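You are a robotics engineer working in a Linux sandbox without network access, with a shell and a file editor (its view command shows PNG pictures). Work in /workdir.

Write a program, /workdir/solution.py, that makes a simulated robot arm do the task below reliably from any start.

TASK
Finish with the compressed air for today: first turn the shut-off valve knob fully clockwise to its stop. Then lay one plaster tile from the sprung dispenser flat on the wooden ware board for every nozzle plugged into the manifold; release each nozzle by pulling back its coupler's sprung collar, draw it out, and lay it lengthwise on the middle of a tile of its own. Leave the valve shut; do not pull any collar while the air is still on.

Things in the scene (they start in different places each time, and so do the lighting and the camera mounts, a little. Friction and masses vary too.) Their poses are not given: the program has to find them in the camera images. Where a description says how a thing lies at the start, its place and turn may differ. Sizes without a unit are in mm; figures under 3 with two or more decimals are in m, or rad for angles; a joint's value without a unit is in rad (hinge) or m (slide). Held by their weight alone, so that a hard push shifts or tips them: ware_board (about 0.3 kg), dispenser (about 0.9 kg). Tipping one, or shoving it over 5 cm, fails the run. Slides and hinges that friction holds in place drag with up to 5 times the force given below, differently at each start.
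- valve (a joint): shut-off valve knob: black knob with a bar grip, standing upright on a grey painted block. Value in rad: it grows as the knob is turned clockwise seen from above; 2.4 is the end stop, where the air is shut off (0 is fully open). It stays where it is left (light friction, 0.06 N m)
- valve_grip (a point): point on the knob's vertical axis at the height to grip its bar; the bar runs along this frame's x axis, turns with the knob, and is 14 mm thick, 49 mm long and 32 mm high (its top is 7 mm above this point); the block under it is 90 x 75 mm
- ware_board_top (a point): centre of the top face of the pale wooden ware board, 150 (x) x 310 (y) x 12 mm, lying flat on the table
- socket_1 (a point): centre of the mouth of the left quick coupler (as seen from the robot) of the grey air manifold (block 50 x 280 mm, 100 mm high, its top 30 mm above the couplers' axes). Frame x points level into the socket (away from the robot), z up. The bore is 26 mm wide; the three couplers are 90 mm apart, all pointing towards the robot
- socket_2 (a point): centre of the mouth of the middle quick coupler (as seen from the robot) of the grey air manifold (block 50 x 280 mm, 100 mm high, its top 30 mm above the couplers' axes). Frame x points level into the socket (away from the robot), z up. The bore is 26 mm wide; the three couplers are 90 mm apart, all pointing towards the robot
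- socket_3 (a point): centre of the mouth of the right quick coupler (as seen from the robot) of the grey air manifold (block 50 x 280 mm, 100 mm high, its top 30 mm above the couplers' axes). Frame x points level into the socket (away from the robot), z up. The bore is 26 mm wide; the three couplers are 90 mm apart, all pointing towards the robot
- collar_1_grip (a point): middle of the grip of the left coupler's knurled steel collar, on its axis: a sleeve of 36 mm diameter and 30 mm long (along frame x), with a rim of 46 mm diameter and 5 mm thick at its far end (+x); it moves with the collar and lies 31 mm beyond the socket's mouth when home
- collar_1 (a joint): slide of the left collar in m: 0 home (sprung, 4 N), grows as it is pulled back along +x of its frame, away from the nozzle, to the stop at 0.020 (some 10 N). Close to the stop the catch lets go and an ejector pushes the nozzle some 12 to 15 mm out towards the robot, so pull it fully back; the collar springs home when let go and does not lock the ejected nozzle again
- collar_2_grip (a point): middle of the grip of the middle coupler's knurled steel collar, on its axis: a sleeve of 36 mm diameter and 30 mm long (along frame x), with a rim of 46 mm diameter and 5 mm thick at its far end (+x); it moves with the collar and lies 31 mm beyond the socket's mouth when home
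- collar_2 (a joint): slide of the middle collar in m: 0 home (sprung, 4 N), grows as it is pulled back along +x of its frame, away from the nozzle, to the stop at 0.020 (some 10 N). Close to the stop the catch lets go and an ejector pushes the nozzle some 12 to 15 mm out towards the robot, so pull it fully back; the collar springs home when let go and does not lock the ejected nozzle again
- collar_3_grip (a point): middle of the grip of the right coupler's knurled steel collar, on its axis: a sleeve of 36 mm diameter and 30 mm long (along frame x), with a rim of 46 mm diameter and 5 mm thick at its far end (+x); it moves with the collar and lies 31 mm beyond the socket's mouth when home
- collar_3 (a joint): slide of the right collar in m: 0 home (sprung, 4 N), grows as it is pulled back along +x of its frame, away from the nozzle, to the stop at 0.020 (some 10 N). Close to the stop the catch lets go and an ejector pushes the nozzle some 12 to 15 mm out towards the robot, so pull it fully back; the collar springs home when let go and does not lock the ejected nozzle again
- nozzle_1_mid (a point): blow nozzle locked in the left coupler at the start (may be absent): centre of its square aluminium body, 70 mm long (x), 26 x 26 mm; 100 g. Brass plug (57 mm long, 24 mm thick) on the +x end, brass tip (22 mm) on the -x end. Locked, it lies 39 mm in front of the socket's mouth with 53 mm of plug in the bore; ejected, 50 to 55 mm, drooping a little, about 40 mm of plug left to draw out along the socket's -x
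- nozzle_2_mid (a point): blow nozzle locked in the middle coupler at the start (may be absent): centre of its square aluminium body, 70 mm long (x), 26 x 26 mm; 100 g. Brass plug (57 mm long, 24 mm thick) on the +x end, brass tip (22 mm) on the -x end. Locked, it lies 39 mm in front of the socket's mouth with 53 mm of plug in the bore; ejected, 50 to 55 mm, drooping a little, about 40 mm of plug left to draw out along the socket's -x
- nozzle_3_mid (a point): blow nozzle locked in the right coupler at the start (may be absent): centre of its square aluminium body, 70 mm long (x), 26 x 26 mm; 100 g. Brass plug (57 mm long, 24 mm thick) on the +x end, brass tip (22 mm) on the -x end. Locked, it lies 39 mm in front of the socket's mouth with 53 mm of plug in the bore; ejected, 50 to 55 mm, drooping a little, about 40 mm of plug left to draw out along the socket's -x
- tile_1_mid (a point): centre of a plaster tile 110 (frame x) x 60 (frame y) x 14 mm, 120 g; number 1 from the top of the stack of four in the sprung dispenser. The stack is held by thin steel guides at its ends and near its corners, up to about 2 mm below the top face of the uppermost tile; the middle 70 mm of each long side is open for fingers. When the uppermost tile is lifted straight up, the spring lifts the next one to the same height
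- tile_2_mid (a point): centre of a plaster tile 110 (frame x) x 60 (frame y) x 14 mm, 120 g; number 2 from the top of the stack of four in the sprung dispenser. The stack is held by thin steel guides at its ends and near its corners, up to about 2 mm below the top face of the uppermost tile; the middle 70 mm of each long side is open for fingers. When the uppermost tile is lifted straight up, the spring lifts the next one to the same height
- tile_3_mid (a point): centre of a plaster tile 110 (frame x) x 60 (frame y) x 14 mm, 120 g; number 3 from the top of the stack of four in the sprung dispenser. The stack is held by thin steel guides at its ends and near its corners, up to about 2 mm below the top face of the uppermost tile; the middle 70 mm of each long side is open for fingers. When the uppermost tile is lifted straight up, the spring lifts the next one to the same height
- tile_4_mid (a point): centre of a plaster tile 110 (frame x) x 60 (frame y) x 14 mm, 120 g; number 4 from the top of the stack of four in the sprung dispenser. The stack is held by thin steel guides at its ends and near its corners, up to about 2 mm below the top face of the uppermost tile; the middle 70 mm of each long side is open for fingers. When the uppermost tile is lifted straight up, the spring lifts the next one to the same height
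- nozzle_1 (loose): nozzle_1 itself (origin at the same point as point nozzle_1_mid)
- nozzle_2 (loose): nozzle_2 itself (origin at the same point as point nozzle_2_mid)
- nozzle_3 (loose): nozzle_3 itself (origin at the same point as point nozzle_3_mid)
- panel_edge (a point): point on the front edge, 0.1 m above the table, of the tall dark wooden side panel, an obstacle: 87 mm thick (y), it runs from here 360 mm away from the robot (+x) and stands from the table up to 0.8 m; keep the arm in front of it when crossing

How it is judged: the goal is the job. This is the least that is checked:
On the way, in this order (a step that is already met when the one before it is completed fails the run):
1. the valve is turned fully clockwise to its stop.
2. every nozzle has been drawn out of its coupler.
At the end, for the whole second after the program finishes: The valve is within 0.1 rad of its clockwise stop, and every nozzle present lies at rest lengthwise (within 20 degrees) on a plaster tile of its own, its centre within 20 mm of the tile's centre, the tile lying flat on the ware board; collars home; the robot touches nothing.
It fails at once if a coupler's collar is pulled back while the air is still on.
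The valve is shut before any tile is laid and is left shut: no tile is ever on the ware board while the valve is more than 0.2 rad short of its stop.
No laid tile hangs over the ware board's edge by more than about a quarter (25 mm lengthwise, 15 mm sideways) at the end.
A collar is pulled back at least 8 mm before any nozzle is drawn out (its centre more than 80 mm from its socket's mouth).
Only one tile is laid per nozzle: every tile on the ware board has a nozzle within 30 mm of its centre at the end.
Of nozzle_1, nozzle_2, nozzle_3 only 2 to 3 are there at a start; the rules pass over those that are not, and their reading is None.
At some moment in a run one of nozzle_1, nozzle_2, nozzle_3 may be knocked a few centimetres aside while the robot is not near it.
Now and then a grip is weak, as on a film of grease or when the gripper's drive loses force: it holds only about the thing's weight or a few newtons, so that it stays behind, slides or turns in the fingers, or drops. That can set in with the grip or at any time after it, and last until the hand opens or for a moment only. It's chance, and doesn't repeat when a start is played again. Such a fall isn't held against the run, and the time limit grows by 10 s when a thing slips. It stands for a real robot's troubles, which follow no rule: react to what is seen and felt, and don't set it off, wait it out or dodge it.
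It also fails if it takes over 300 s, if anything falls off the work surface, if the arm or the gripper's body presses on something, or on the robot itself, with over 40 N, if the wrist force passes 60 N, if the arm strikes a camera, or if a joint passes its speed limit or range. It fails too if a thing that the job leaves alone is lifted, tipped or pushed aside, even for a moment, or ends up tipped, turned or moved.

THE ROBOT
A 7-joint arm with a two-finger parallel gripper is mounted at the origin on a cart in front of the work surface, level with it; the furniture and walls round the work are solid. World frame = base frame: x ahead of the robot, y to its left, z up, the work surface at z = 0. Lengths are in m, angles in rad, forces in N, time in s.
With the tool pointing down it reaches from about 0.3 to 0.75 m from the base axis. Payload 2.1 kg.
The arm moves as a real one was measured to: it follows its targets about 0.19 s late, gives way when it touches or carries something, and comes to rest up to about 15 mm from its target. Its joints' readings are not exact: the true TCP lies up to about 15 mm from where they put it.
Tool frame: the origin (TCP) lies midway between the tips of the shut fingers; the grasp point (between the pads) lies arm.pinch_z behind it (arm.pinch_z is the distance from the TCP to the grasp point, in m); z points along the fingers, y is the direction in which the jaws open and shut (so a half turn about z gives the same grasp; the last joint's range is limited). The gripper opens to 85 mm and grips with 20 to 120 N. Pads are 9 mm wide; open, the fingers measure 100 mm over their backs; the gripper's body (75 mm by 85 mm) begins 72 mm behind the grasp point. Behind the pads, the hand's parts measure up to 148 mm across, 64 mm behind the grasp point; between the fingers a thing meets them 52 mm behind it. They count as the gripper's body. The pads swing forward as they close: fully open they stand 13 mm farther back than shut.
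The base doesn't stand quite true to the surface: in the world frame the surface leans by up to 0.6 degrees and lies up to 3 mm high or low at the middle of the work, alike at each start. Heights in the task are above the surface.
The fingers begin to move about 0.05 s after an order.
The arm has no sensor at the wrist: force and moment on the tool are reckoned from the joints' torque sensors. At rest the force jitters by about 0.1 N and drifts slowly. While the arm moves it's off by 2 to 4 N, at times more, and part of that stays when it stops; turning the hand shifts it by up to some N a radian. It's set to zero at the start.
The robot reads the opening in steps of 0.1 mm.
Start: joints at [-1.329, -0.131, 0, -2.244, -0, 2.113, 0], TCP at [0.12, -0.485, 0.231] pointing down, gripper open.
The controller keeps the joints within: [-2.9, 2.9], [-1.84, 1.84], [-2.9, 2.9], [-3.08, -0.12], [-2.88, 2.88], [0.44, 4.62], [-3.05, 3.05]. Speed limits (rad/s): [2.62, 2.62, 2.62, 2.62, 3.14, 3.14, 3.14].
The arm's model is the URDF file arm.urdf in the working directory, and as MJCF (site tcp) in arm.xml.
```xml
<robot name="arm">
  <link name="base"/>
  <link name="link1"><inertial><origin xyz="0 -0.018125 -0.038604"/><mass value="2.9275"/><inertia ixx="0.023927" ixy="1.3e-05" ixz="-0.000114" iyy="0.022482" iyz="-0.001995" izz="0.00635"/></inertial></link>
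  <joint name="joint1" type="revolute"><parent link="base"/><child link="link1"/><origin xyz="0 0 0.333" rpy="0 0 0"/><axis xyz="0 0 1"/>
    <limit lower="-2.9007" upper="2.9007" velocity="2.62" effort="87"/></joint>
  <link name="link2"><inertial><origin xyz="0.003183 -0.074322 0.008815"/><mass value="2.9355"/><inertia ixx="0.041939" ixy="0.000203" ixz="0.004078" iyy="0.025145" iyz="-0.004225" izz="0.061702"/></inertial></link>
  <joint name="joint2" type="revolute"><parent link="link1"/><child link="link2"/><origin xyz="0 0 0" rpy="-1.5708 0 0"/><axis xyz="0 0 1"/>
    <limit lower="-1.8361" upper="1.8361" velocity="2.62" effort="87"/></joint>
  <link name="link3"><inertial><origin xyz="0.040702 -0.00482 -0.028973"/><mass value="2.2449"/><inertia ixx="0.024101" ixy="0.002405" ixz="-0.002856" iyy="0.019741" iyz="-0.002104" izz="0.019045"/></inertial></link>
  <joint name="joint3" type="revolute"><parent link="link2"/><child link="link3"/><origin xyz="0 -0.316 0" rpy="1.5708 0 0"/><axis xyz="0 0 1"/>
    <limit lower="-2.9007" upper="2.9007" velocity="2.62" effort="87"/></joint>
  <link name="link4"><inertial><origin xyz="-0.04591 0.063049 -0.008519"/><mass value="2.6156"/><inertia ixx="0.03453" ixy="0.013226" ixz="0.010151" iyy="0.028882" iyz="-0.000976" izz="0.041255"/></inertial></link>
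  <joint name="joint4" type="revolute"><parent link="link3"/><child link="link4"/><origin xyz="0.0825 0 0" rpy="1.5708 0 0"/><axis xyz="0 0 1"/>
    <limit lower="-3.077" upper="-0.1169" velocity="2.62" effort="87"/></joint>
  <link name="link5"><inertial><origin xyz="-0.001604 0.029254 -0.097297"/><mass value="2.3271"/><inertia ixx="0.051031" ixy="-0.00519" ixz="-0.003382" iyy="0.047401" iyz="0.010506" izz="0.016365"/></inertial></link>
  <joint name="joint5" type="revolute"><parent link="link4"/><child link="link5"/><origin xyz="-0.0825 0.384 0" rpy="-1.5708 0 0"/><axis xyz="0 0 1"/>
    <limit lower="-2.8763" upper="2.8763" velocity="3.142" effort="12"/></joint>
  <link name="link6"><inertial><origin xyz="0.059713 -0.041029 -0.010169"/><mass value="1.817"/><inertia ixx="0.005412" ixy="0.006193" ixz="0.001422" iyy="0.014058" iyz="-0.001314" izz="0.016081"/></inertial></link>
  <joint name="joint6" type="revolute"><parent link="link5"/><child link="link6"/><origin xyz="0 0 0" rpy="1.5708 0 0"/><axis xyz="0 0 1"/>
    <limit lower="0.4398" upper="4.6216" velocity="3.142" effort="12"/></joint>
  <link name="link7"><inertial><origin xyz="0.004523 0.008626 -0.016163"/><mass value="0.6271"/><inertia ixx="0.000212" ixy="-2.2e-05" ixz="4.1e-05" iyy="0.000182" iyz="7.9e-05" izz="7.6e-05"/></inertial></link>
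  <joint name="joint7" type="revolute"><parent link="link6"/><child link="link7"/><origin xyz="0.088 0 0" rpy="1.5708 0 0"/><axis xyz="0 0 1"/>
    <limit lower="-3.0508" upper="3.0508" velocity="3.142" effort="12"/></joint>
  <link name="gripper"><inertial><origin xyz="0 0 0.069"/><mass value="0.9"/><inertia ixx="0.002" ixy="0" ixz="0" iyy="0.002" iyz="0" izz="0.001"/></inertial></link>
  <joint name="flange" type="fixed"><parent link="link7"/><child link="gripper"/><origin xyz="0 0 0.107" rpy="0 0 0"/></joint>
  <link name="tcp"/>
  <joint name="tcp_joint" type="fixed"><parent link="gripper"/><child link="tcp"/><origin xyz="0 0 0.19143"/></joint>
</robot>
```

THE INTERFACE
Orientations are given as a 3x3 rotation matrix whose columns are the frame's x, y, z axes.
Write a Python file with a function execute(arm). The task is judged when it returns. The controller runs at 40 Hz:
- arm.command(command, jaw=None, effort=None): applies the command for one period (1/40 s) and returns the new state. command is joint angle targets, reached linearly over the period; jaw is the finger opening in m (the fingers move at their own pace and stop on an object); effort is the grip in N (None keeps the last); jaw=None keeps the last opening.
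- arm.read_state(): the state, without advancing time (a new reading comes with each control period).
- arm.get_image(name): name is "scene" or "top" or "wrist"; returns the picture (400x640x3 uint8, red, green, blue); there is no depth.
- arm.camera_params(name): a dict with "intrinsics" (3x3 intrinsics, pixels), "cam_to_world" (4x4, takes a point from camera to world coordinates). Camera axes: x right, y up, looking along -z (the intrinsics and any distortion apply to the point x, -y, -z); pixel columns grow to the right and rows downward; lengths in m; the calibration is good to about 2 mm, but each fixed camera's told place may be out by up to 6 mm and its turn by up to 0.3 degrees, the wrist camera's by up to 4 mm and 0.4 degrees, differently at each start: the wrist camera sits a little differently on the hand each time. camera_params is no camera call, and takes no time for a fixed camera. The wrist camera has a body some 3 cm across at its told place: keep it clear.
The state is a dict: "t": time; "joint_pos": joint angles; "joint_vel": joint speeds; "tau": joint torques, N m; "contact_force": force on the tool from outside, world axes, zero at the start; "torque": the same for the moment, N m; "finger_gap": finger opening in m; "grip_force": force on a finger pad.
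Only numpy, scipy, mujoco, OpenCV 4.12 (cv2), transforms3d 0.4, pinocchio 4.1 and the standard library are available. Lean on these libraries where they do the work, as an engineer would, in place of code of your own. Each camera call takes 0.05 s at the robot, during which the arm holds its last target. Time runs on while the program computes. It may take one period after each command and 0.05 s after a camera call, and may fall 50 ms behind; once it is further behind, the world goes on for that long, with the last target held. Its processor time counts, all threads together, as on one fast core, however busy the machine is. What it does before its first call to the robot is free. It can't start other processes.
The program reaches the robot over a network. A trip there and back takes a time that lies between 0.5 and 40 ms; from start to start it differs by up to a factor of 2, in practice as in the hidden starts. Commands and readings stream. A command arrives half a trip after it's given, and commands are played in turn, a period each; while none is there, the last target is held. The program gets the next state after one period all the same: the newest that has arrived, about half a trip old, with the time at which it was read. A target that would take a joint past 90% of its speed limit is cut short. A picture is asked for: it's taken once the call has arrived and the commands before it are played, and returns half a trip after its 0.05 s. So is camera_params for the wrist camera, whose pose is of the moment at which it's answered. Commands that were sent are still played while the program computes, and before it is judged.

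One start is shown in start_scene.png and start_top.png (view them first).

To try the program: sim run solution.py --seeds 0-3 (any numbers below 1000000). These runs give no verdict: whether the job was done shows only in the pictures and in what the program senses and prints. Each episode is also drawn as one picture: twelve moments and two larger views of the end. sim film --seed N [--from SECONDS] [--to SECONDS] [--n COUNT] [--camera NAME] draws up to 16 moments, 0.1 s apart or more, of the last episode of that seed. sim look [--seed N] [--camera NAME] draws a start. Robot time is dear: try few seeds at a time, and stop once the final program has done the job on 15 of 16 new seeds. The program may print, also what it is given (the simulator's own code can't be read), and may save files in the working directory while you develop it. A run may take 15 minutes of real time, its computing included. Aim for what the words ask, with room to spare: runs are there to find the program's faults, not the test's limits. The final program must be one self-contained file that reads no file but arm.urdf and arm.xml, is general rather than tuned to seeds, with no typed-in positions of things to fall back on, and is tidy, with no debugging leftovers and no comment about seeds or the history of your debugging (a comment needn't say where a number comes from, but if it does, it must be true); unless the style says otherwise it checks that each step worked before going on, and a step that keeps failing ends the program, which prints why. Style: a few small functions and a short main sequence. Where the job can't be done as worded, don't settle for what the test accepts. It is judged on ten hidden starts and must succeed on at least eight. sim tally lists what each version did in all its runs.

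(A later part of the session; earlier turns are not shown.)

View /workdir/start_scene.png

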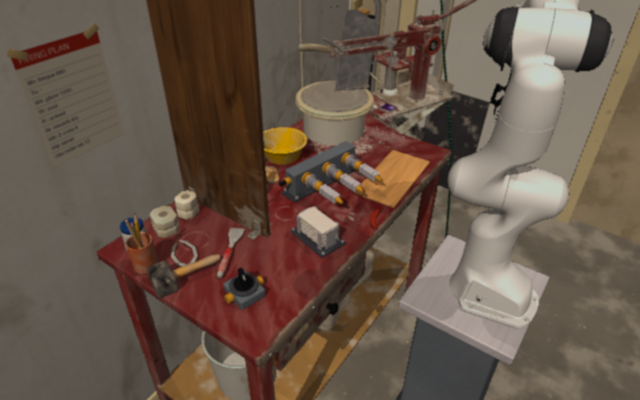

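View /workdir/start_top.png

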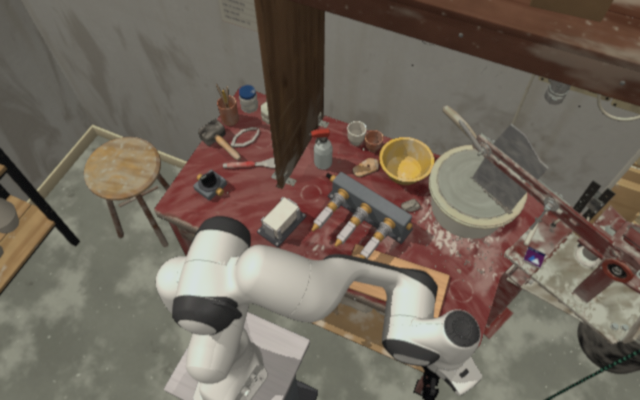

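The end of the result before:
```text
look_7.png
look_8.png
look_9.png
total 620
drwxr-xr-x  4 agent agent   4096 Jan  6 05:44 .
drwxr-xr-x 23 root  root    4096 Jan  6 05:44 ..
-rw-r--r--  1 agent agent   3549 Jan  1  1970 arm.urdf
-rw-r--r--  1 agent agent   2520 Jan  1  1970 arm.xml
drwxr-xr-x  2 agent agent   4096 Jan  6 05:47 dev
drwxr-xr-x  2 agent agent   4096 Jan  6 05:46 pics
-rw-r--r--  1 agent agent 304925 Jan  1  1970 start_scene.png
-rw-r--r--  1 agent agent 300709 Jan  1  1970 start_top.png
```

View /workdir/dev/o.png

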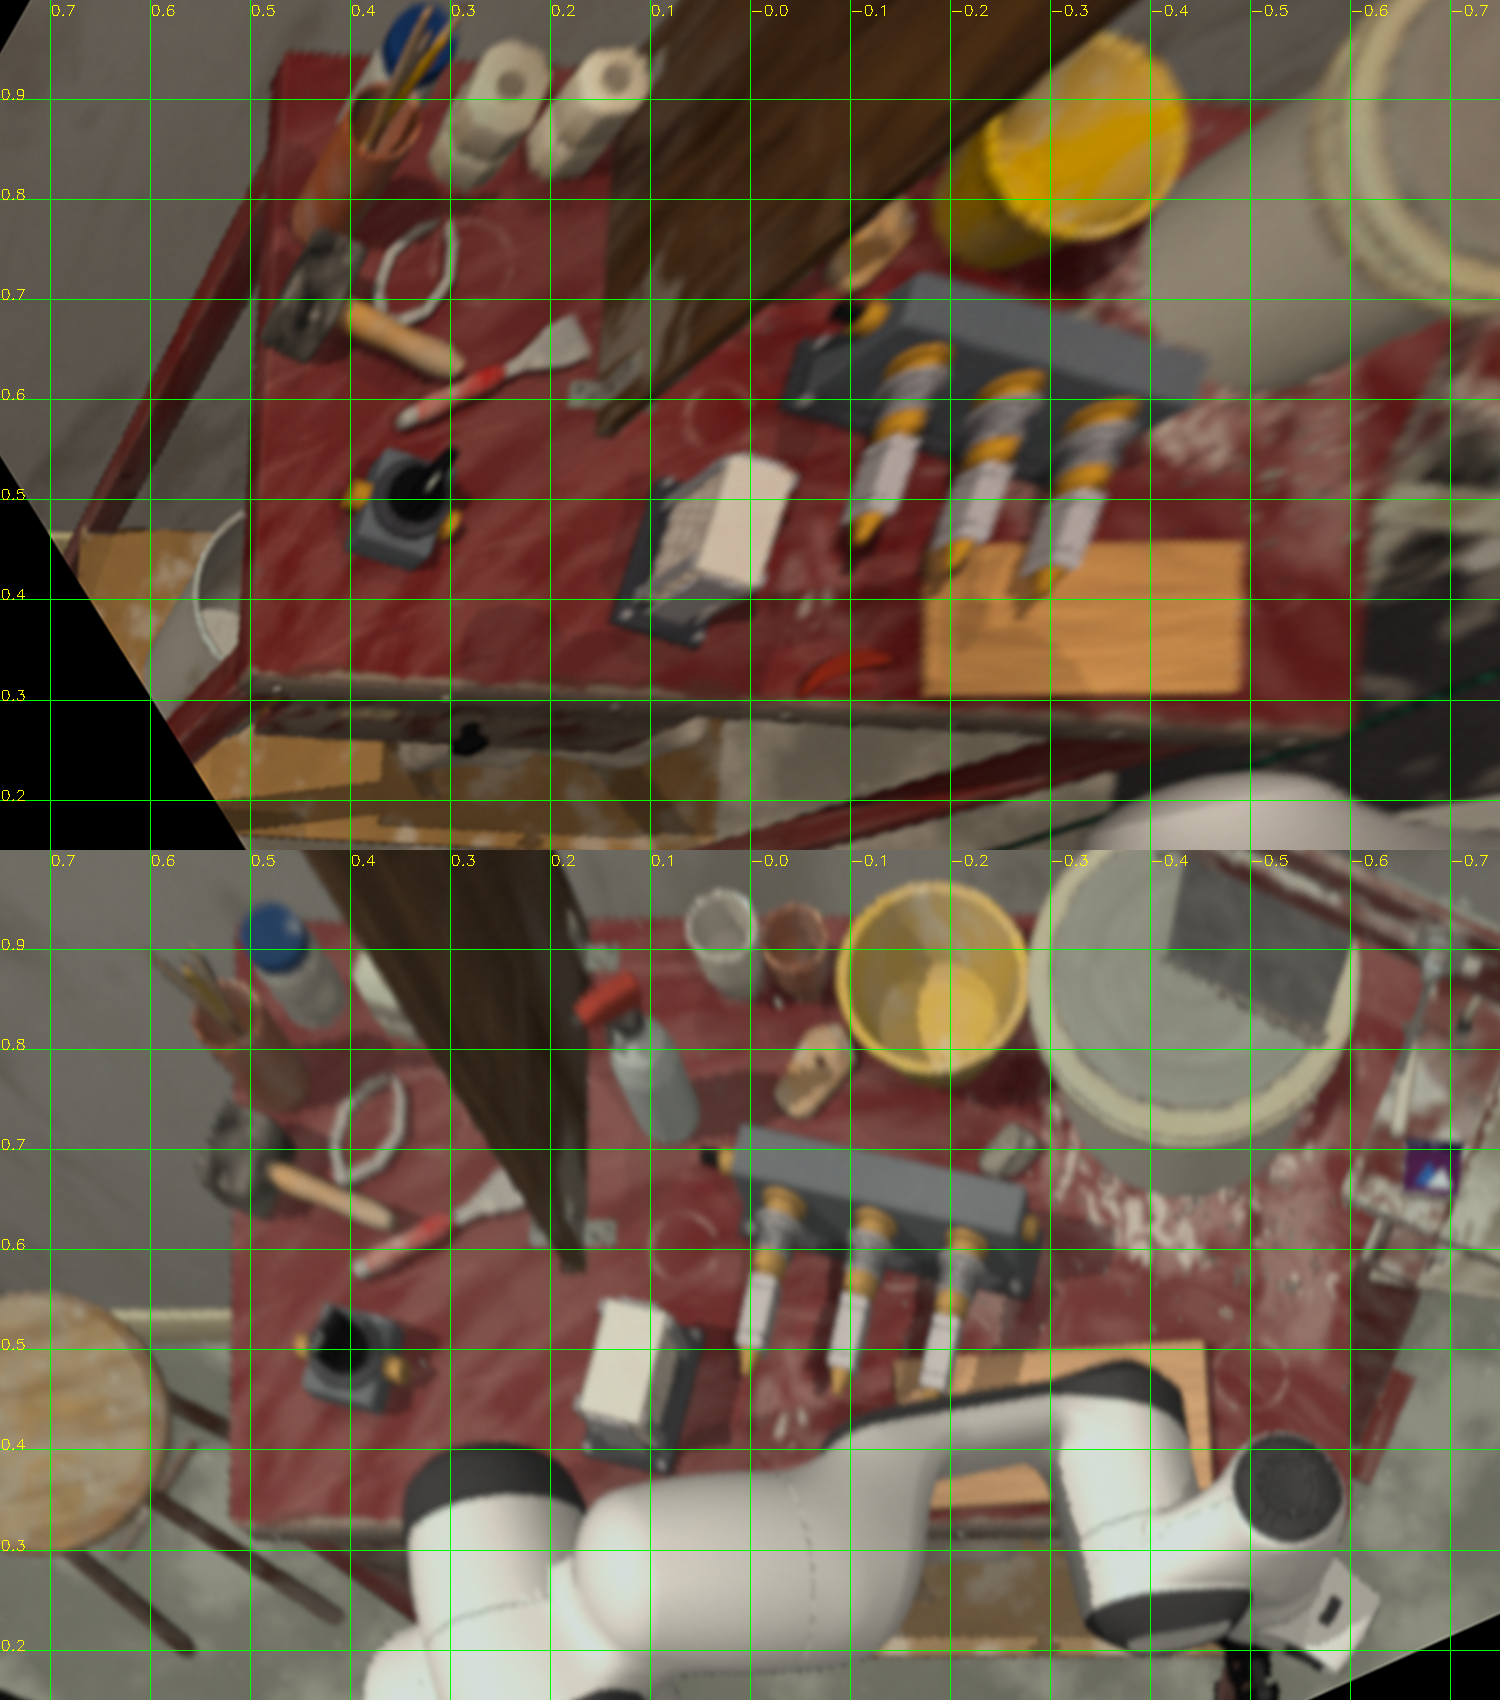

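```bash
cd /workdir; cat > dev/p1.py <<'E'
import numpy as np, cv2, pickle, mujoco, time, os
from scipy.spatial.transform import Rotation as Rot
M=mujoco.MjModel.from_xml_path('arm.xml'); D=mujoco.MjData(M)
def fk(q):
    D.qpos[:]=q; mujoco.mj_kinematics(M,D); mujoco.mj_comPos(M,D)
    return D.site_xpos[0].copy(), D.site_xmat[0].reshape(3,3).copy()
def down(yaw):
    c,s=np.cos(yaw),np.sin(yaw); return np.array([[c,s,0],[s,-c,0],[0,0,-1.]])
def ik(p,R,q):
    q=q.copy(); J=np.zeros((6,7))
    for i in range(50):
        p0,R0=fk(q); mujoco.mj_jacSite(M,D,J[:3],J[3:],0)
        e=np.r_[p-p0,Rot.from_matrix(R@R0.T).as_rotvec(),-q[2]]
        if abs(e).max()<1e-6: break
        q+=np.linalg.solve(np.vstack([J,np.eye(7)[2]]),e).clip(-.3,.3)
    return q
def execute(arm):
    np.set_printoptions(precision=4, suppress=True,linewidth=160)
    log=[];shots=[]
    q=arm.read_state()['joint_pos'].copy()
    def cmd(q,**k):
        s=arm.command(q,**k); log.append((q.copy(),s)); return s
    def shot(n):
        s=arm.read_state(); shots.append((n,arm.get_image(n),arm.camera_params(n),s))
    def go(p,yaw,T=2.0,**k):
        nonlocal q
        q1=ik(np.array(p),down(yaw),q); n=int(T*40)
        for i in range(1,n+1):
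            u=i/n; cmd(q+(q1-q)*(10*u**3-15*u**4+6*u**5),**k)
        q=q1
        for i in range(30): s=cmd(q)
        print(p,'err',(fk(s['joint_pos'])[0]-p)*1000,'dq',s['joint_pos']-q,'F',s['contact_force'],s['torque'])
        shot('wrist')
    for n in ['scene','top','wrist']: shot(n)
    go([.3,-.35,.25],-.8)
    go([.42,-.3,.2],0)
    go([.5,-.1,.2],0)
    go([.52,-.1,.15],0,1)
    go([.42,0.1,.2],0)
    go([.42,0.1,.13],0,1)
    go([.42,0.35,.2],0)
    go([.42,0.35,.2],1.5)
    shot('top');shot('scene')
    for g in [.06,.036,.02,0]:
        for i in range(40): s=cmd(q,jaw=g,effort=40)
        print(g,s['finger_gap'],s['grip_force']); shot('wrist')
    k=len([f for f in os.listdir('dev') if f.startswith('p1_')])
    pickle.dump((log,shots),open(f'dev/p1_{k}.pkl','wb'))
E
time sim run dev/p1.py --seeds 0-1; ls dev
```

```text
seed 0: ran (26.75 s)
  peaks (forces smoothed over 0.04 s; joint_speed as a share of its limit): {'wrist_N': 0.67, 'joint_speed': 0.44}
  printed:
    [0.3, -0.35, 0.25] err [ 4.8934 -5.3024 -5.1927] dq [-0.0044  0.0241  0.0053  0.0096  0.      0.0179  0.0153] F [-2.7909 -0.0241 -1.0364] [0.0107 0.513  0.0688]
    [0.42, -0.3, 0.2] err [-6.6913  4.6975 -2.1298] dq [-0.0054 -0.009   0.0053 -0.0128  0.     -0.0119  0.0147] F [-5.1904 -2.1045 -0.2352] [-0.4025  0.9272  0.2503]
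    [0.5, -0.1, 0.2] err [-2.1119 -0.664  -2.1301] dq [-0.0073  0.0089  0.0053  0.0083  0.     -0.0151 -0.0116] F [-4.4491 -2.3743  0.0691] [-0.3645  0.7846  0.2107]
    [0.52, -0.1, 0.15] err [-6.9417 -0.7187 -3.4613] dq [-0.0093 -0.0001  0.0053 -0.0057  0.     -0.013  -0.0128] F [-4.9022 -2.3474  0.806 ] [-0.3192  0.8306  0.2225]
    [0.42, 0.1, 0.2] err [ 6.5942 -0.4825 -5.2903] dq [-0.0092  0.0254  0.0053  0.0093  0.      0.0183 -0.0128] F [-3.7326 -1.7721 -0.4154] [-0.2856  0.6709  0.1499]
    [0.42, 0.1, 0.13] err [-3.0458 -2.666  -2.0165] dq [-0.0092  0.0082  0.0053  0.008   0.     -0.0206 -0.0126] F [-5.0021 -2.0961 -0.7301] [-0.3385  0.8565  0.2128]
    [0.42, 0.35, 0.2] err [-0.5588 -2.2907 -3.8291] dq [-0.0079 -0.0096  0.0053 -0.0255  0.      0.0277 -0.012 ] F [-5.1627 -3.5463 -1.4343] [-0.6305  0.9446  0.2068]
    [0.42, 0.35, 0.2] err [-0.3925 -2.141  -3.6034] dq [-0.0079 -0.0096  0.0053 -0.025   0.      0.0276  0.0132] F [-2.4884 -7.287  -0.7761] [-1.2757  0.4546  0.3806]
    0.06 0.059985 0.0
    0.036 0.035990999999999995 0.0
    0.02 0.019995 0.0
    0 0.0 0.0
seed 1: ran (26.82 s, 0.06 s of it while the program computed)
  peaks (forces smoothed over 0.04 s; joint_speed as a share of its limit): {'wrist_N': 0.66, 'joint_speed': 0.44}
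  printed:
    [0.3, -0.35, 0.25] err [ 4.8954 -5.3031 -5.1891] dq [-0.0044  0.0241  0.0053  0.0096  0.      0.0179  0.0153] F [ 0.2027  2.5012 -0.8126] [0.1461 0.0394 0.1138]
    [0.42, -0.3, 0.2] err [-6.6921  4.6979 -2.1298] dq [-0.0054 -0.009   0.0053 -0.0128  0.     -0.0119  0.0147] F [0.8308 4.1237 1.2456] [ 0.0957 -0.1005  0.3388]
    [0.5, -0.1, 0.2] err [-2.1108 -0.666  -2.1305] dq [-0.0073  0.0089  0.0053  0.0083  0.     -0.0151 -0.0116] F [1.6882 2.8758 0.8239] [ 0.0895 -0.0944  0.256 ]
    [0.52, -0.1, 0.15] err [-6.9361 -0.7211 -3.4564] dq [-0.0093 -0.0001  0.0053 -0.0056  0.     -0.013  -0.0128] F [ 0.386   3.2203 -0.2836] [0.1216 0.0167 0.2603]
    [0.42, 0.1, 0.2] err [ 6.5964 -0.4822 -5.2884] dq [-0.0092  0.0254  0.0053  0.0093  0.      0.0183 -0.0128] F [0.9421 4.2598 0.7153] [ 0.1513 -0.0347  0.3546]
    [0.42, 0.1, 0.13] err [-3.0442 -2.666  -2.0148] dq [-0.0092  0.0082  0.0053  0.008   0.     -0.0206 -0.0126] F [1.4513 4.3752 0.2207] [ 0.1817 -0.0382  0.3733]
    [0.42, 0.35, 0.2] err [-0.5623 -2.2884 -3.8303] dq [-0.0079 -0.0096  0.0053 -0.0255  0.      0.0276 -0.012 ] F [ 1.2338  3.8283 -0.2952] [0.1595 0.047  0.3312]
    [0.42, 0.35, 0.2] err [-0.3948 -2.1402 -3.6064] dq [-0.0079 -0.0096  0.0053 -0.025   0.      0.0276  0.0132] F [-1.9598  4.1696 -0.6824] [0.0367 0.1475 0.2773]
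    0.06 0.059985 0.0
    0.036 0.035990999999999995 0.0
    0.02 0.019995 0.0
    0 0.0 0.0
seed 0 drawn, picture: /workdir/pics/film_3_0.png
seed 1 drawn, picture: /workdir/pics/film_3_1.png
2 run
m0.png
m1.png
o.png
ortho0.py
p0.py
p1.py
p1_0.pkl
p1_1.pkl

real	1m9.523s
user	0m0.048s
sys	0m0.012s
```

```bash
cd /workdir; cat > dev/a1.py <<'E'
import sys; sys.path.insert(0,'dev')
from p1 import *
np.set_printoptions(precision=4, suppress=True,linewidth=160)
for k in (0,1):
    log,shots=pickle.load(open(f'dev/p1_{k}.pkl','rb'))
    W=[s for s in shots if s[0]=='wrist']
    for n,im,cp,s in W[:9]:
        p,R=fk(s['joint_pos']);T=cp['cam_to_world']
        print(R.T@(T[:3,3]-p)*1000, Rot.from_matrix(R.T@T[:3,:3]).as_euler('xyz',True))
    print(W[0][2]['intrinsics'])
    ims=[w[1][...,::-1] for w in W[1:]]
    cv2.imwrite(f'dev/m{k}.png',np.vstack([np.hstack(ims[3*r:3*r+3]) for r in range(4)]))
E
python dev/a1.py
```

View /workdir/dev/m0.png

View /workdir/pics/film_3_1.png

```text
[ -69.311   -19.2798 -172.1147] [165.4918   0.0494 -90.0411]
[ -69.3113  -19.2795 -172.1156] [165.4917   0.0493 -90.0416]
[ -69.3125  -19.2811 -172.1158] [165.4919   0.0495 -90.0416]
[ -69.3116  -19.2831 -172.1163] [165.4917   0.0494 -90.0413]
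[ -69.3135  -19.2811 -172.1141] [165.4922   0.0495 -90.0411]
[ -69.3115  -19.2815 -172.1149] [165.4917   0.0491 -90.0412]
[ -69.3096  -19.282  -172.117 ] [165.4912   0.0494 -90.0414]
[ -69.3078  -19.2815 -172.1154] [165.4915   0.0494 -90.0409]
[ -69.3149  -19.2794 -172.1191] [165.4918   0.0492 -90.0424]
[[293.8654   0.     323.1748]
 [  0.     293.8654 200.8289]
 [  0.       0.       1.    ]]
[ -69.3115  -19.277  -172.1162] [165.4918   0.0494 -90.041 ]
[ -69.3109  -19.2784 -172.1193] [165.4912   0.0492 -90.0416]
[ -69.3133  -19.2787 -172.1166] [165.492    0.0494 -90.042 ]
[ -69.3109  -19.2786 -172.1165] [165.4916   0.0494 -90.0411]
[ -69.3106  -19.2772 -172.1186] [165.4914   0.0491 -90.0413]
[ -69.3104  -19.2783 -172.1172] [165.4914   0.0494 -90.0411]
[ -69.3087  -19.2796 -172.1193] [165.4912   0.0494 -90.0412]
[ -69.3115  -19.2811 -172.115 ] [165.4916   0.0492 -90.0415]
[ -69.3139  -19.2781 -172.1172] [165.4921   0.0495 -90.0424]
[[293.8654   0.     323.1748]
 [  0.     293.8654 200.8289]
 [  0.       0.       1.    ]]
```

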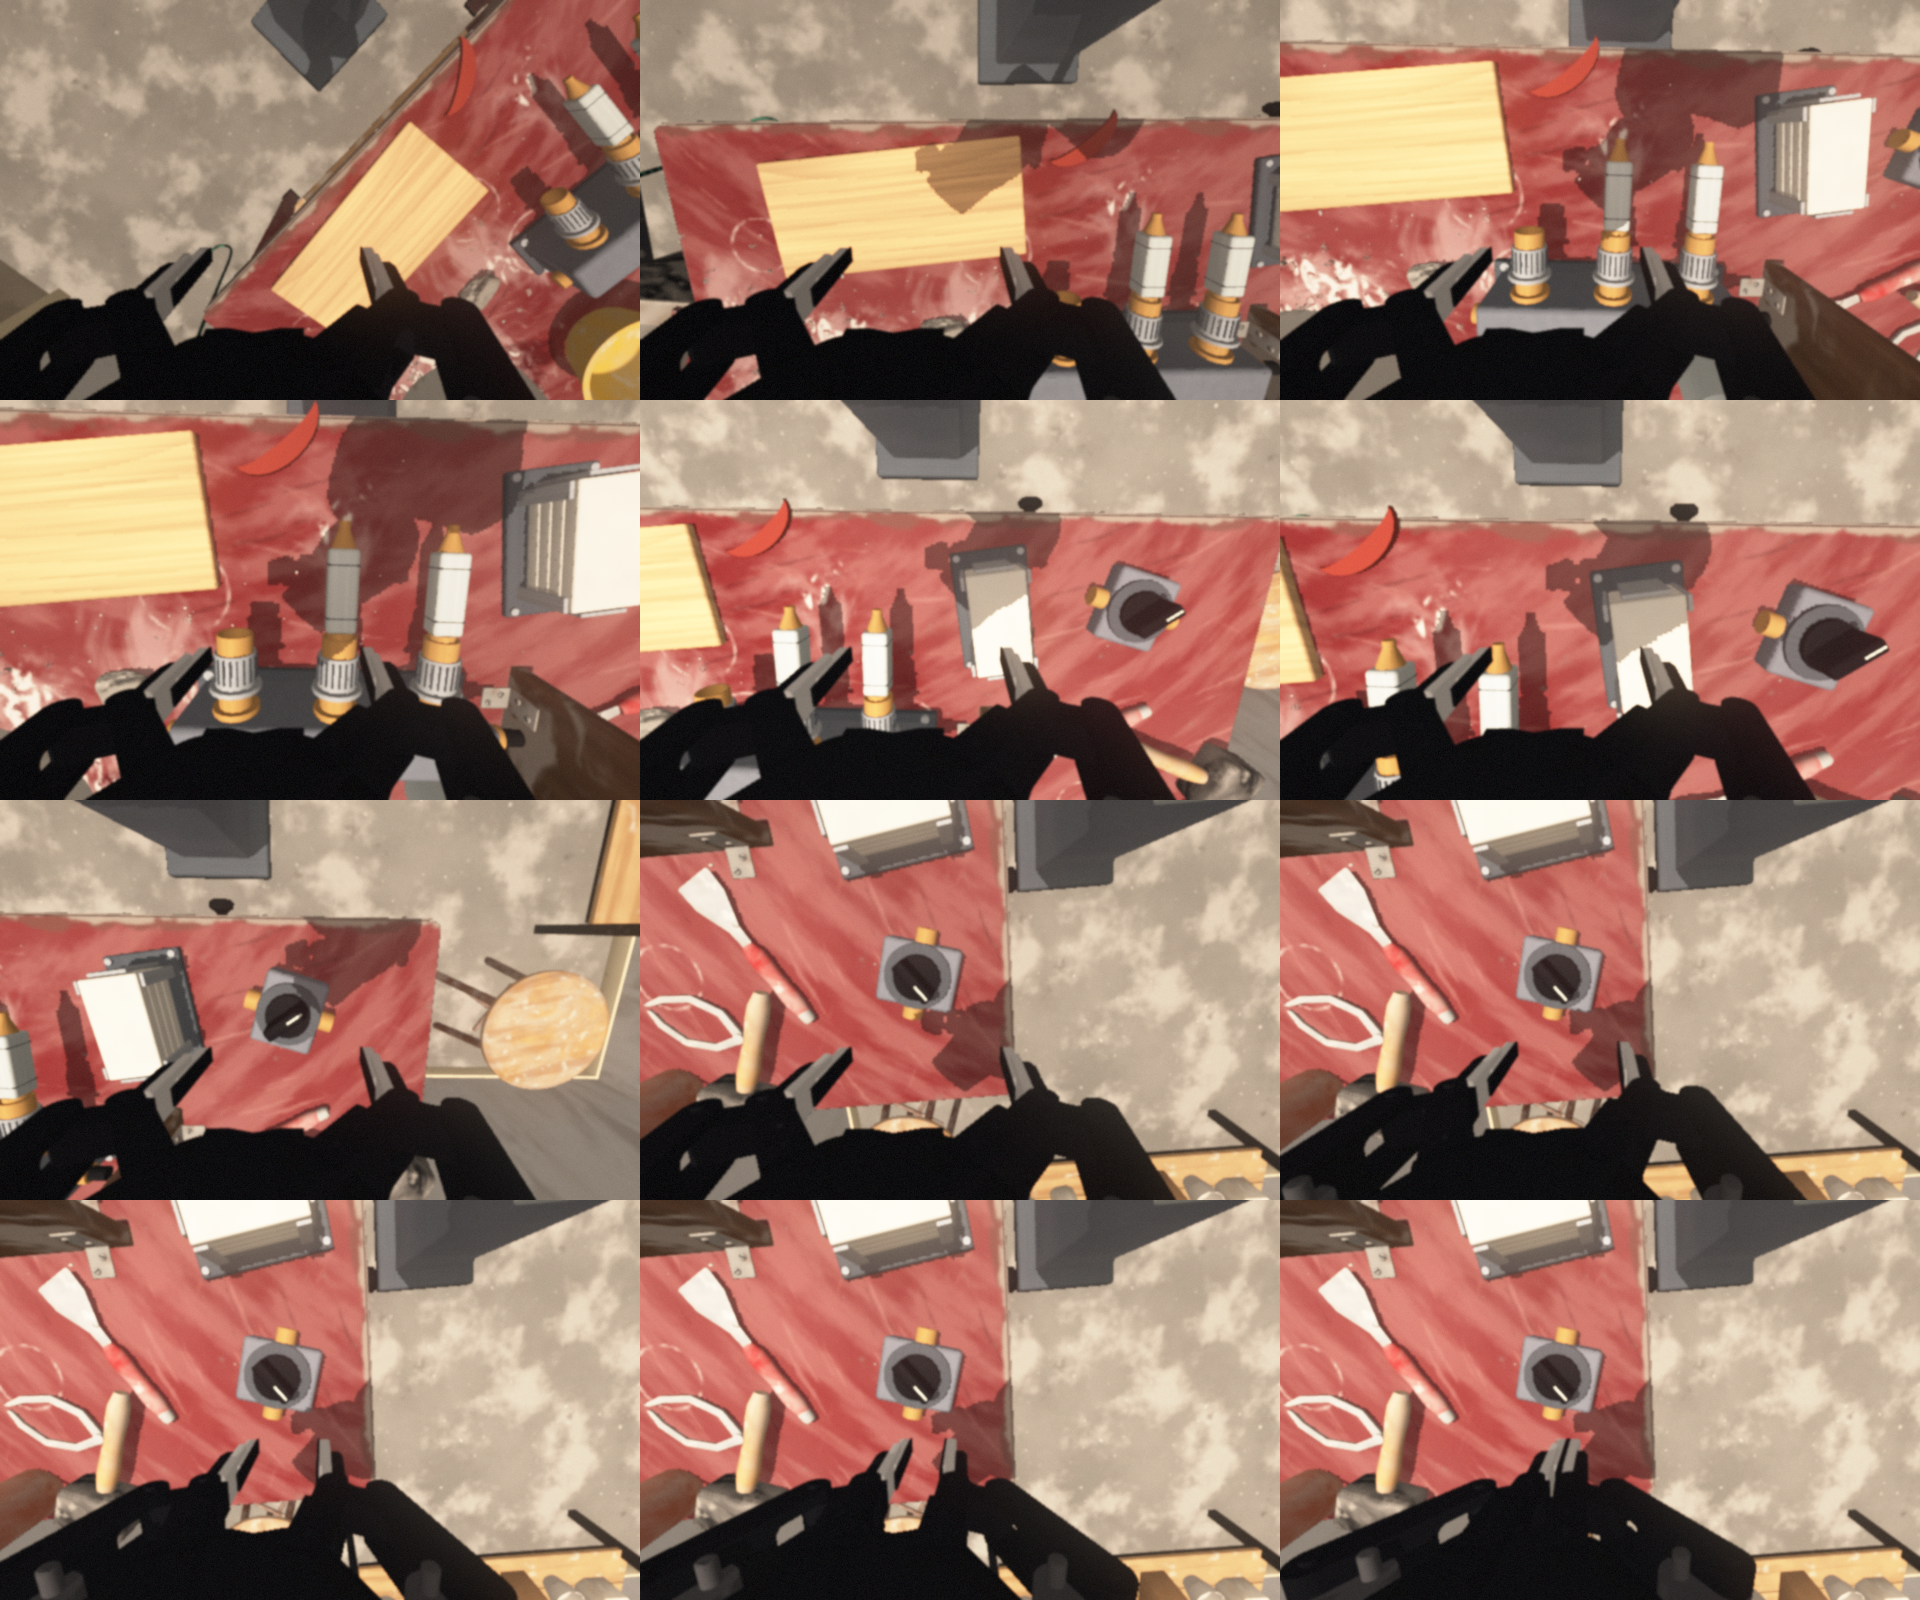

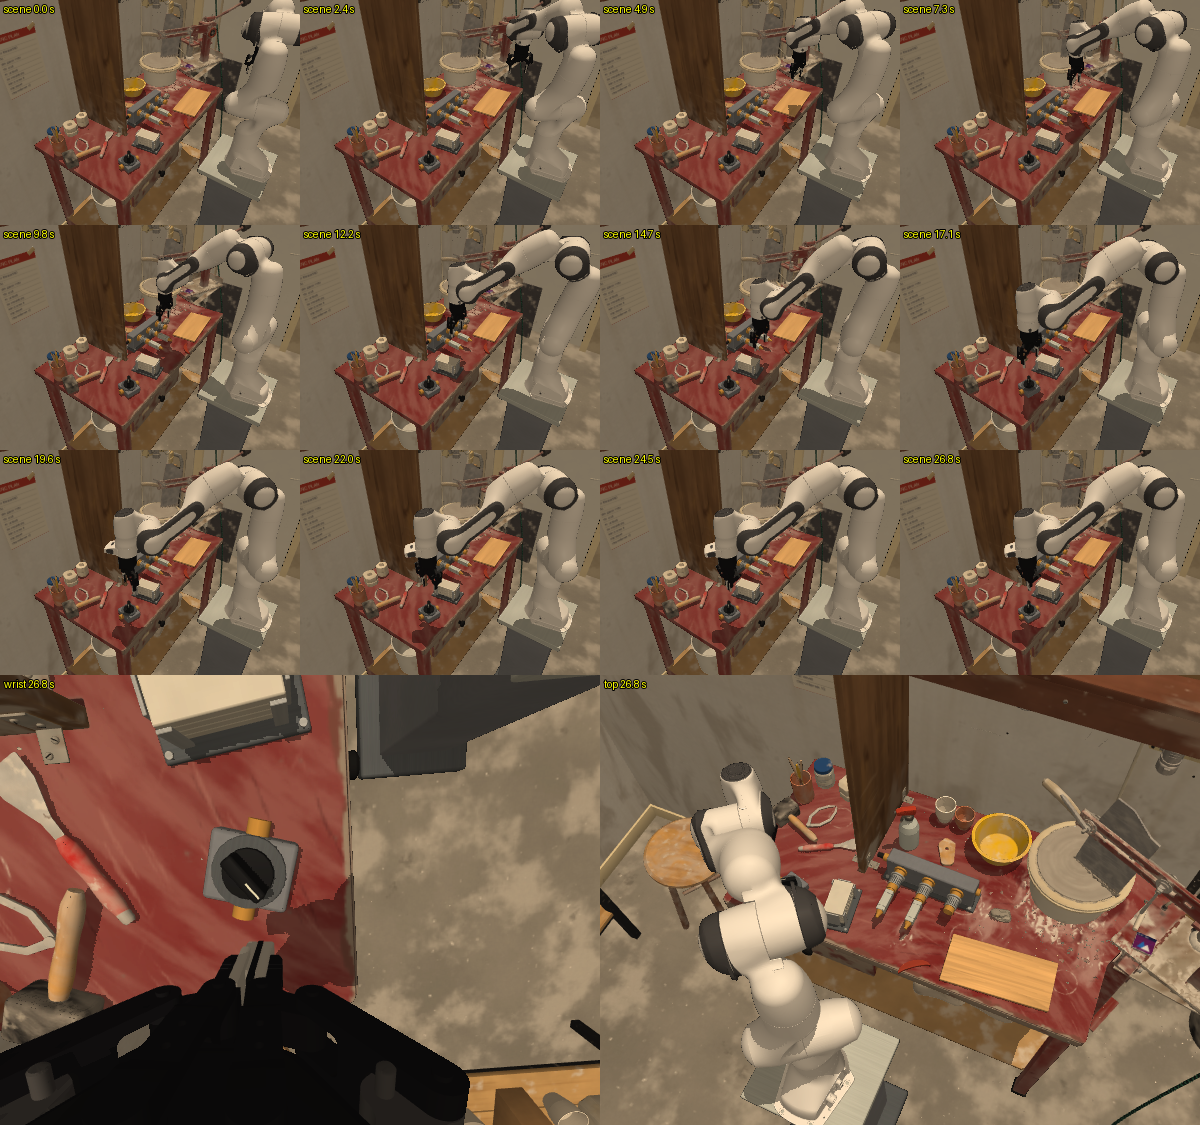

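```bash
cd /workdir; cat > dev/a2.py <<'E'
import sys; sys.path.insert(0,'dev')
from p1 import *
from scipy.signal import savgol_filter
np.set_printoptions(precision=3, suppress=True,linewidth=160)
log,shots=pickle.load(open(f'dev/p1_0.pkl','rb'))
qd=np.array([l[0] for l in log]);q=np.array([l[1]['joint_pos'] for l in log]);v=np.array([l[1]['joint_vel'] for l in log]);t=np.array([l[1]['t'] for l in log])
print(t[:6],np.unique(np.diff(t).round(4)))
a=savgol_filter(v,7,2,deriv=1,delta=.025,axis=0)
for lag in (0,1,2,3):
  A=[];b=[]
  for i in range(5,800):
    fk(q[i]);J=np.zeros((6,7));mujoco.mj_jacSite(M,D,J[:3],J[3:],0)
    Jf=np.zeros((6,7));mujoco.mj_jacBody(M,D,Jf[:3],Jf[3:],8)
    D.qvel[:]=v[i];D.qacc[:]=a[i];M.opt.gravity[:]=0;mujoco.mj_inverse(M,D);tau=D.qfrc_inverse.copy()
    e=qd[i-lag]-q[i]
    for j in range(7):
        if abs(v[i,j])<.03: continue
        u=np.eye(7)[j]
        K=Jf.T@np.diag([750]*3+[15]*3)@Jf+np.diag([40,30,50,25,35,25,10])
        Kd=Jf.T@np.diag([37]*3+[2]*3)@Jf+np.diag([4,6,5,5,3,2,1])
        A.append((j,(K@e)[j],(Kd@v[i])[j],tau[j],v[i,j]))
  A=np.array(A)
  print('lag',lag)
  for j in range(7):
    B=A[A[:,0]==j]
    if len(B)<10: continue
    X=np.c_[np.sign(B[:,4]),B[:,4],np.ones(len(B)),B[:,2]];y=B[:,1]-B[:,3]
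    c=np.linalg.lstsq(X,y,rcond=None)[0];print(j,len(B),c,np.std(y-X@c),np.std(y))
F=np.array([l[1]['contact_force'] for l in log]);T=np.array([l[1]['torque'] for l in log])
for i in range(220,560,8): print(i,F[i],T[i],v[i])
E
python dev/a2.py
```

```text
[0.25  0.275 0.3   0.325 0.35  0.375] [0.025 0.108 0.117 0.117 0.25 ]
lag 0
0 328 [ 0.686 23.321  0.686  1.3  ] 1.7496939230931732 5.420506041097458
1 269 [  1.726 -14.632  -1.988   3.592] 1.2165172912361053 5.659619569330889
3 233 [ 1.182 -9.745  1.405  3.601] 0.8602818240767888 5.884261983364619
5 200 [ 0.947 -4.151  0.305  4.18 ] 0.17930520432629654 1.252870226095304
6 380 [ 0.319  0.596 -0.077  1.534] 0.2730039362227423 2.423609391347547
lag 1
0 328 [ 0.612 20.787  0.612  1.131] 1.29419264327591 4.707273389058033
1 269 [  1.617 -12.258  -1.938   3.203] 0.9651854078433999 5.199075615122992
3 233 [ 1.144 -7.99   1.366  3.156] 0.6265174228299645 5.318584845680214
5 200 [ 0.93  -3.81   0.293  3.78 ] 0.1625276920414393 1.181303207886189
6 380 [ 0.315  0.477 -0.065  1.38 ] 0.17939224121011185 2.1690452427220404
lag 2
0 328 [ 0.554 18.231  0.554  0.951] 0.8999759799722413 4.0023945893764825
1 269 [ 1.517 -9.837 -1.894  2.796] 0.7280473823681729 4.7302376100903505
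3 233 [ 1.114 -6.232  1.333  2.701] 0.4220053777939748 4.750340593268867
5 200 [ 0.912 -3.462  0.28   3.37 ] 0.14875694861089392 1.110356573652188
6 380 [ 0.314  0.375 -0.058  1.215] 0.09637552407325399 1.9139461857456816
lag 3
0 328 [ 0.509 15.654  0.509  0.762] 0.5752673728111767 3.306202811295577
1 269 [ 1.427 -7.376 -1.855  2.37 ] 0.5100662383646608 4.255788859744647
3 233 [ 1.089 -4.474  1.304  2.237] 0.2618369301455499 4.181705336633199
5 200 [ 0.893 -3.108  0.267  2.951] 0.13817816450509596 1.0407317710219235
6 380 [ 0.314  0.289 -0.055  1.04 ] 0.024591991164096445 1.6586973318135907
220 [0.661 4.142 1.237] [ 0.092 -0.091  0.334] [-0.     0.     0.     0.     0.001  0.001  0.   ]
228 [0.717 4.137 1.299] [ 0.092 -0.094  0.337] [-0.    -0.001 -0.    -0.    -0.001  0.    -0.   ]
236 [-0.212  4.15   0.387] [0.104 0.032 0.339] [ 0.05  -0.    -0.    -0.001 -0.     0.    -0.   ]
244 [1.419 2.642 0.148] [ 0.056 -0.004  0.291] [ 0.168  0.001 -0.002 -0.002  0.001 -0.     0.124]
252 [ 1.652  2.557 -0.356] [0.078 0.043 0.29 ] [ 0.303  0.    -0.     0.     0.     0.     0.288]
260 [ 2.584  3.553 -0.149] [ 0.101 -0.036  0.357] [ 0.384 -0.    -0.     0.001  0.     0.001  0.374]
268 [0.821 2.437 0.634] [ 0.08  -0.046  0.204] [ 0.404 -0.001 -0.     0.     0.001  0.     0.398]
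276 [0.991 3.581 0.291] [ 0.134 -0.03   0.28 ] [ 0.361  0.002 -0.001  0.001  0.     0.001  0.358]
284 [0.531 3.456 0.489] [ 0.129 -0.054  0.242] [ 0.267  0.001  0.     0.     0.001 -0.001  0.266]
292 [1.996 3.75  0.645] [ 0.147 -0.104  0.294] [ 0.144 -0.001 -0.     0.     0.001 -0.001  0.147]
300 [ 0.911  3.018 -0.215] [0.142 0.007 0.23 ] [0.034 0.    0.    0.002 0.    0.001 0.038]
308 [2.05  2.536 0.649] [ 0.084 -0.077  0.244] [-0.    -0.    -0.001 -0.     0.001  0.     0.002]
316 [1.969 2.81  0.804] [ 0.098 -0.091  0.257] [ 0.    -0.    -0.     0.    -0.001 -0.001 -0.001]
324 [1.732 2.774 0.709] [ 0.087 -0.09   0.26 ] [-0.     0.    -0.001 -0.     0.     0.     0.001]
332 [1.538 2.762 0.978] [ 0.091 -0.103  0.262] [-0.    -0.001  0.    -0.001 -0.     0.    -0.001]
340 [1.543 2.833 0.854] [ 0.092 -0.094  0.257] [ 0.001  0.    -0.001 -0.001  0.     0.     0.002]
348 [0.91  3.653 1.542] [ 0.112 -0.068  0.297] [-0.     0.086 -0.    -0.012 -0.001  0.118  0.004]
356 [1.078 3.434 0.071] [0.117 0.02  0.295] [ 0.012  0.224  0.     0.    -0.002  0.219  0.012]
364 [1.322 4.326 0.555] [ 0.127 -0.094  0.363] [0.012 0.21  0.    0.    0.001 0.186 0.012]
372 [ 0.146  3.6   -0.115] [ 0.116 -0.026  0.278] [ 0.002  0.066  0.     0.    -0.     0.056  0.002]
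380 [ 0.006  3.426 -0.611] [0.137 0.068 0.265] [-0.     0.002 -0.     0.002  0.001  0.004 -0.001]
388 [ 0.577  3.261 -0.506] [0.127 0.031 0.255] [-0.    -0.001  0.001  0.001  0.     0.     0.   ]
396 [ 0.559  3.322 -0.327] [0.123 0.028 0.261] [ 0.    -0.    -0.     0.001  0.     0.    -0.001]
404 [ 0.62   3.277 -0.309] [0.13  0.023 0.267] [ 0.     0.001 -0.001  0.002 -0.001  0.    -0.   ]
412 [ 0.908  3.197 -0.369] [0.118 0.023 0.288] [ 0.018  0.001  0.    -0.001 -0.001  0.     0.024]
420 [ 1.146  3.174 -1.386] [0.116 0.094 0.309] [ 0.114 -0.007 -0.002 -0.002 -0.    -0.     0.114]
428 [ 1.777  2.716 -0.223] [ 0.072 -0.041  0.285] [ 0.244 -0.11  -0.001 -0.064 -0.001  0.     0.24 ]
436 [ 2.395  3.154 -0.598] [ 0.124 -0.013  0.324] [ 0.355 -0.254 -0.001 -0.19   0.    -0.033  0.345]
444 [ 1.568  2.889 -0.58 ] [0.137 0.03  0.258] [ 0.404 -0.336 -0.    -0.238 -0.001 -0.097  0.397]
452 [ 1.694  4.151 -0.552] [0.188 0.049 0.34 ] [ 0.388 -0.342 -0.003 -0.249 -0.001 -0.092  0.385]
460 [ 1.16   3.929 -0.714] [0.199 0.075 0.314] [ 0.314 -0.292 -0.001 -0.221  0.    -0.068  0.314]
468 [1.364 3.736 0.702] [ 0.157 -0.031  0.296] [ 0.202 -0.205 -0.001 -0.161  0.001 -0.04   0.206]
476 [1.034 4.42  1.362] [ 0.159 -0.069  0.349] [ 0.083 -0.102  0.    -0.084  0.    -0.011  0.088]
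484 [0.876 4.462 0.95 ] [ 0.16  -0.026  0.369] [ 0.001 -0.018 -0.    -0.02   0.001 -0.     0.009]
492 [0.899 4.258 0.378] [ 0.148 -0.016  0.354] [ 0.001 -0.    -0.001 -0.     0.001  0.     0.002]
500 [0.923 4.17  0.653] [ 0.149 -0.028  0.351] [ 0.     0.     0.001 -0.    -0.     0.     0.001]
508 [1.004 4.137 0.706] [ 0.148 -0.034  0.355] [-0.001  0.     0.001  0.    -0.    -0.    -0.   ]
516 [1.102 4.257 0.879] [ 0.151 -0.043  0.36 ] [ 0.     0.    -0.    -0.002  0.     0.     0.   ]
524 [ 2.537  3.892 -0.3  ] [0.177 0.005 0.35 ] [ 0.001  0.     0.001 -0.053  0.001  0.001  0.   ]
532 [1.574 3.647 1.02 ] [ 0.14  -0.032  0.321] [ 0.001  0.108  0.    -0.15   0.     0.259 -0.   ]
540 [1.82  4.388 0.245] [ 0.167 -0.047  0.383] [-0.     0.239 -0.002 -0.153  0.     0.363 -0.   ]
548 [ 0.398  3.776 -0.378] [ 0.154 -0.019  0.308] [-0.001  0.167  0.    -0.06   0.     0.196 -0.001]
556 [ 1.813  4.523 -0.421] [ 0.189 -0.034  0.392] [-0.     0.012  0.     0.001 -0.     0.02  -0.001]
```

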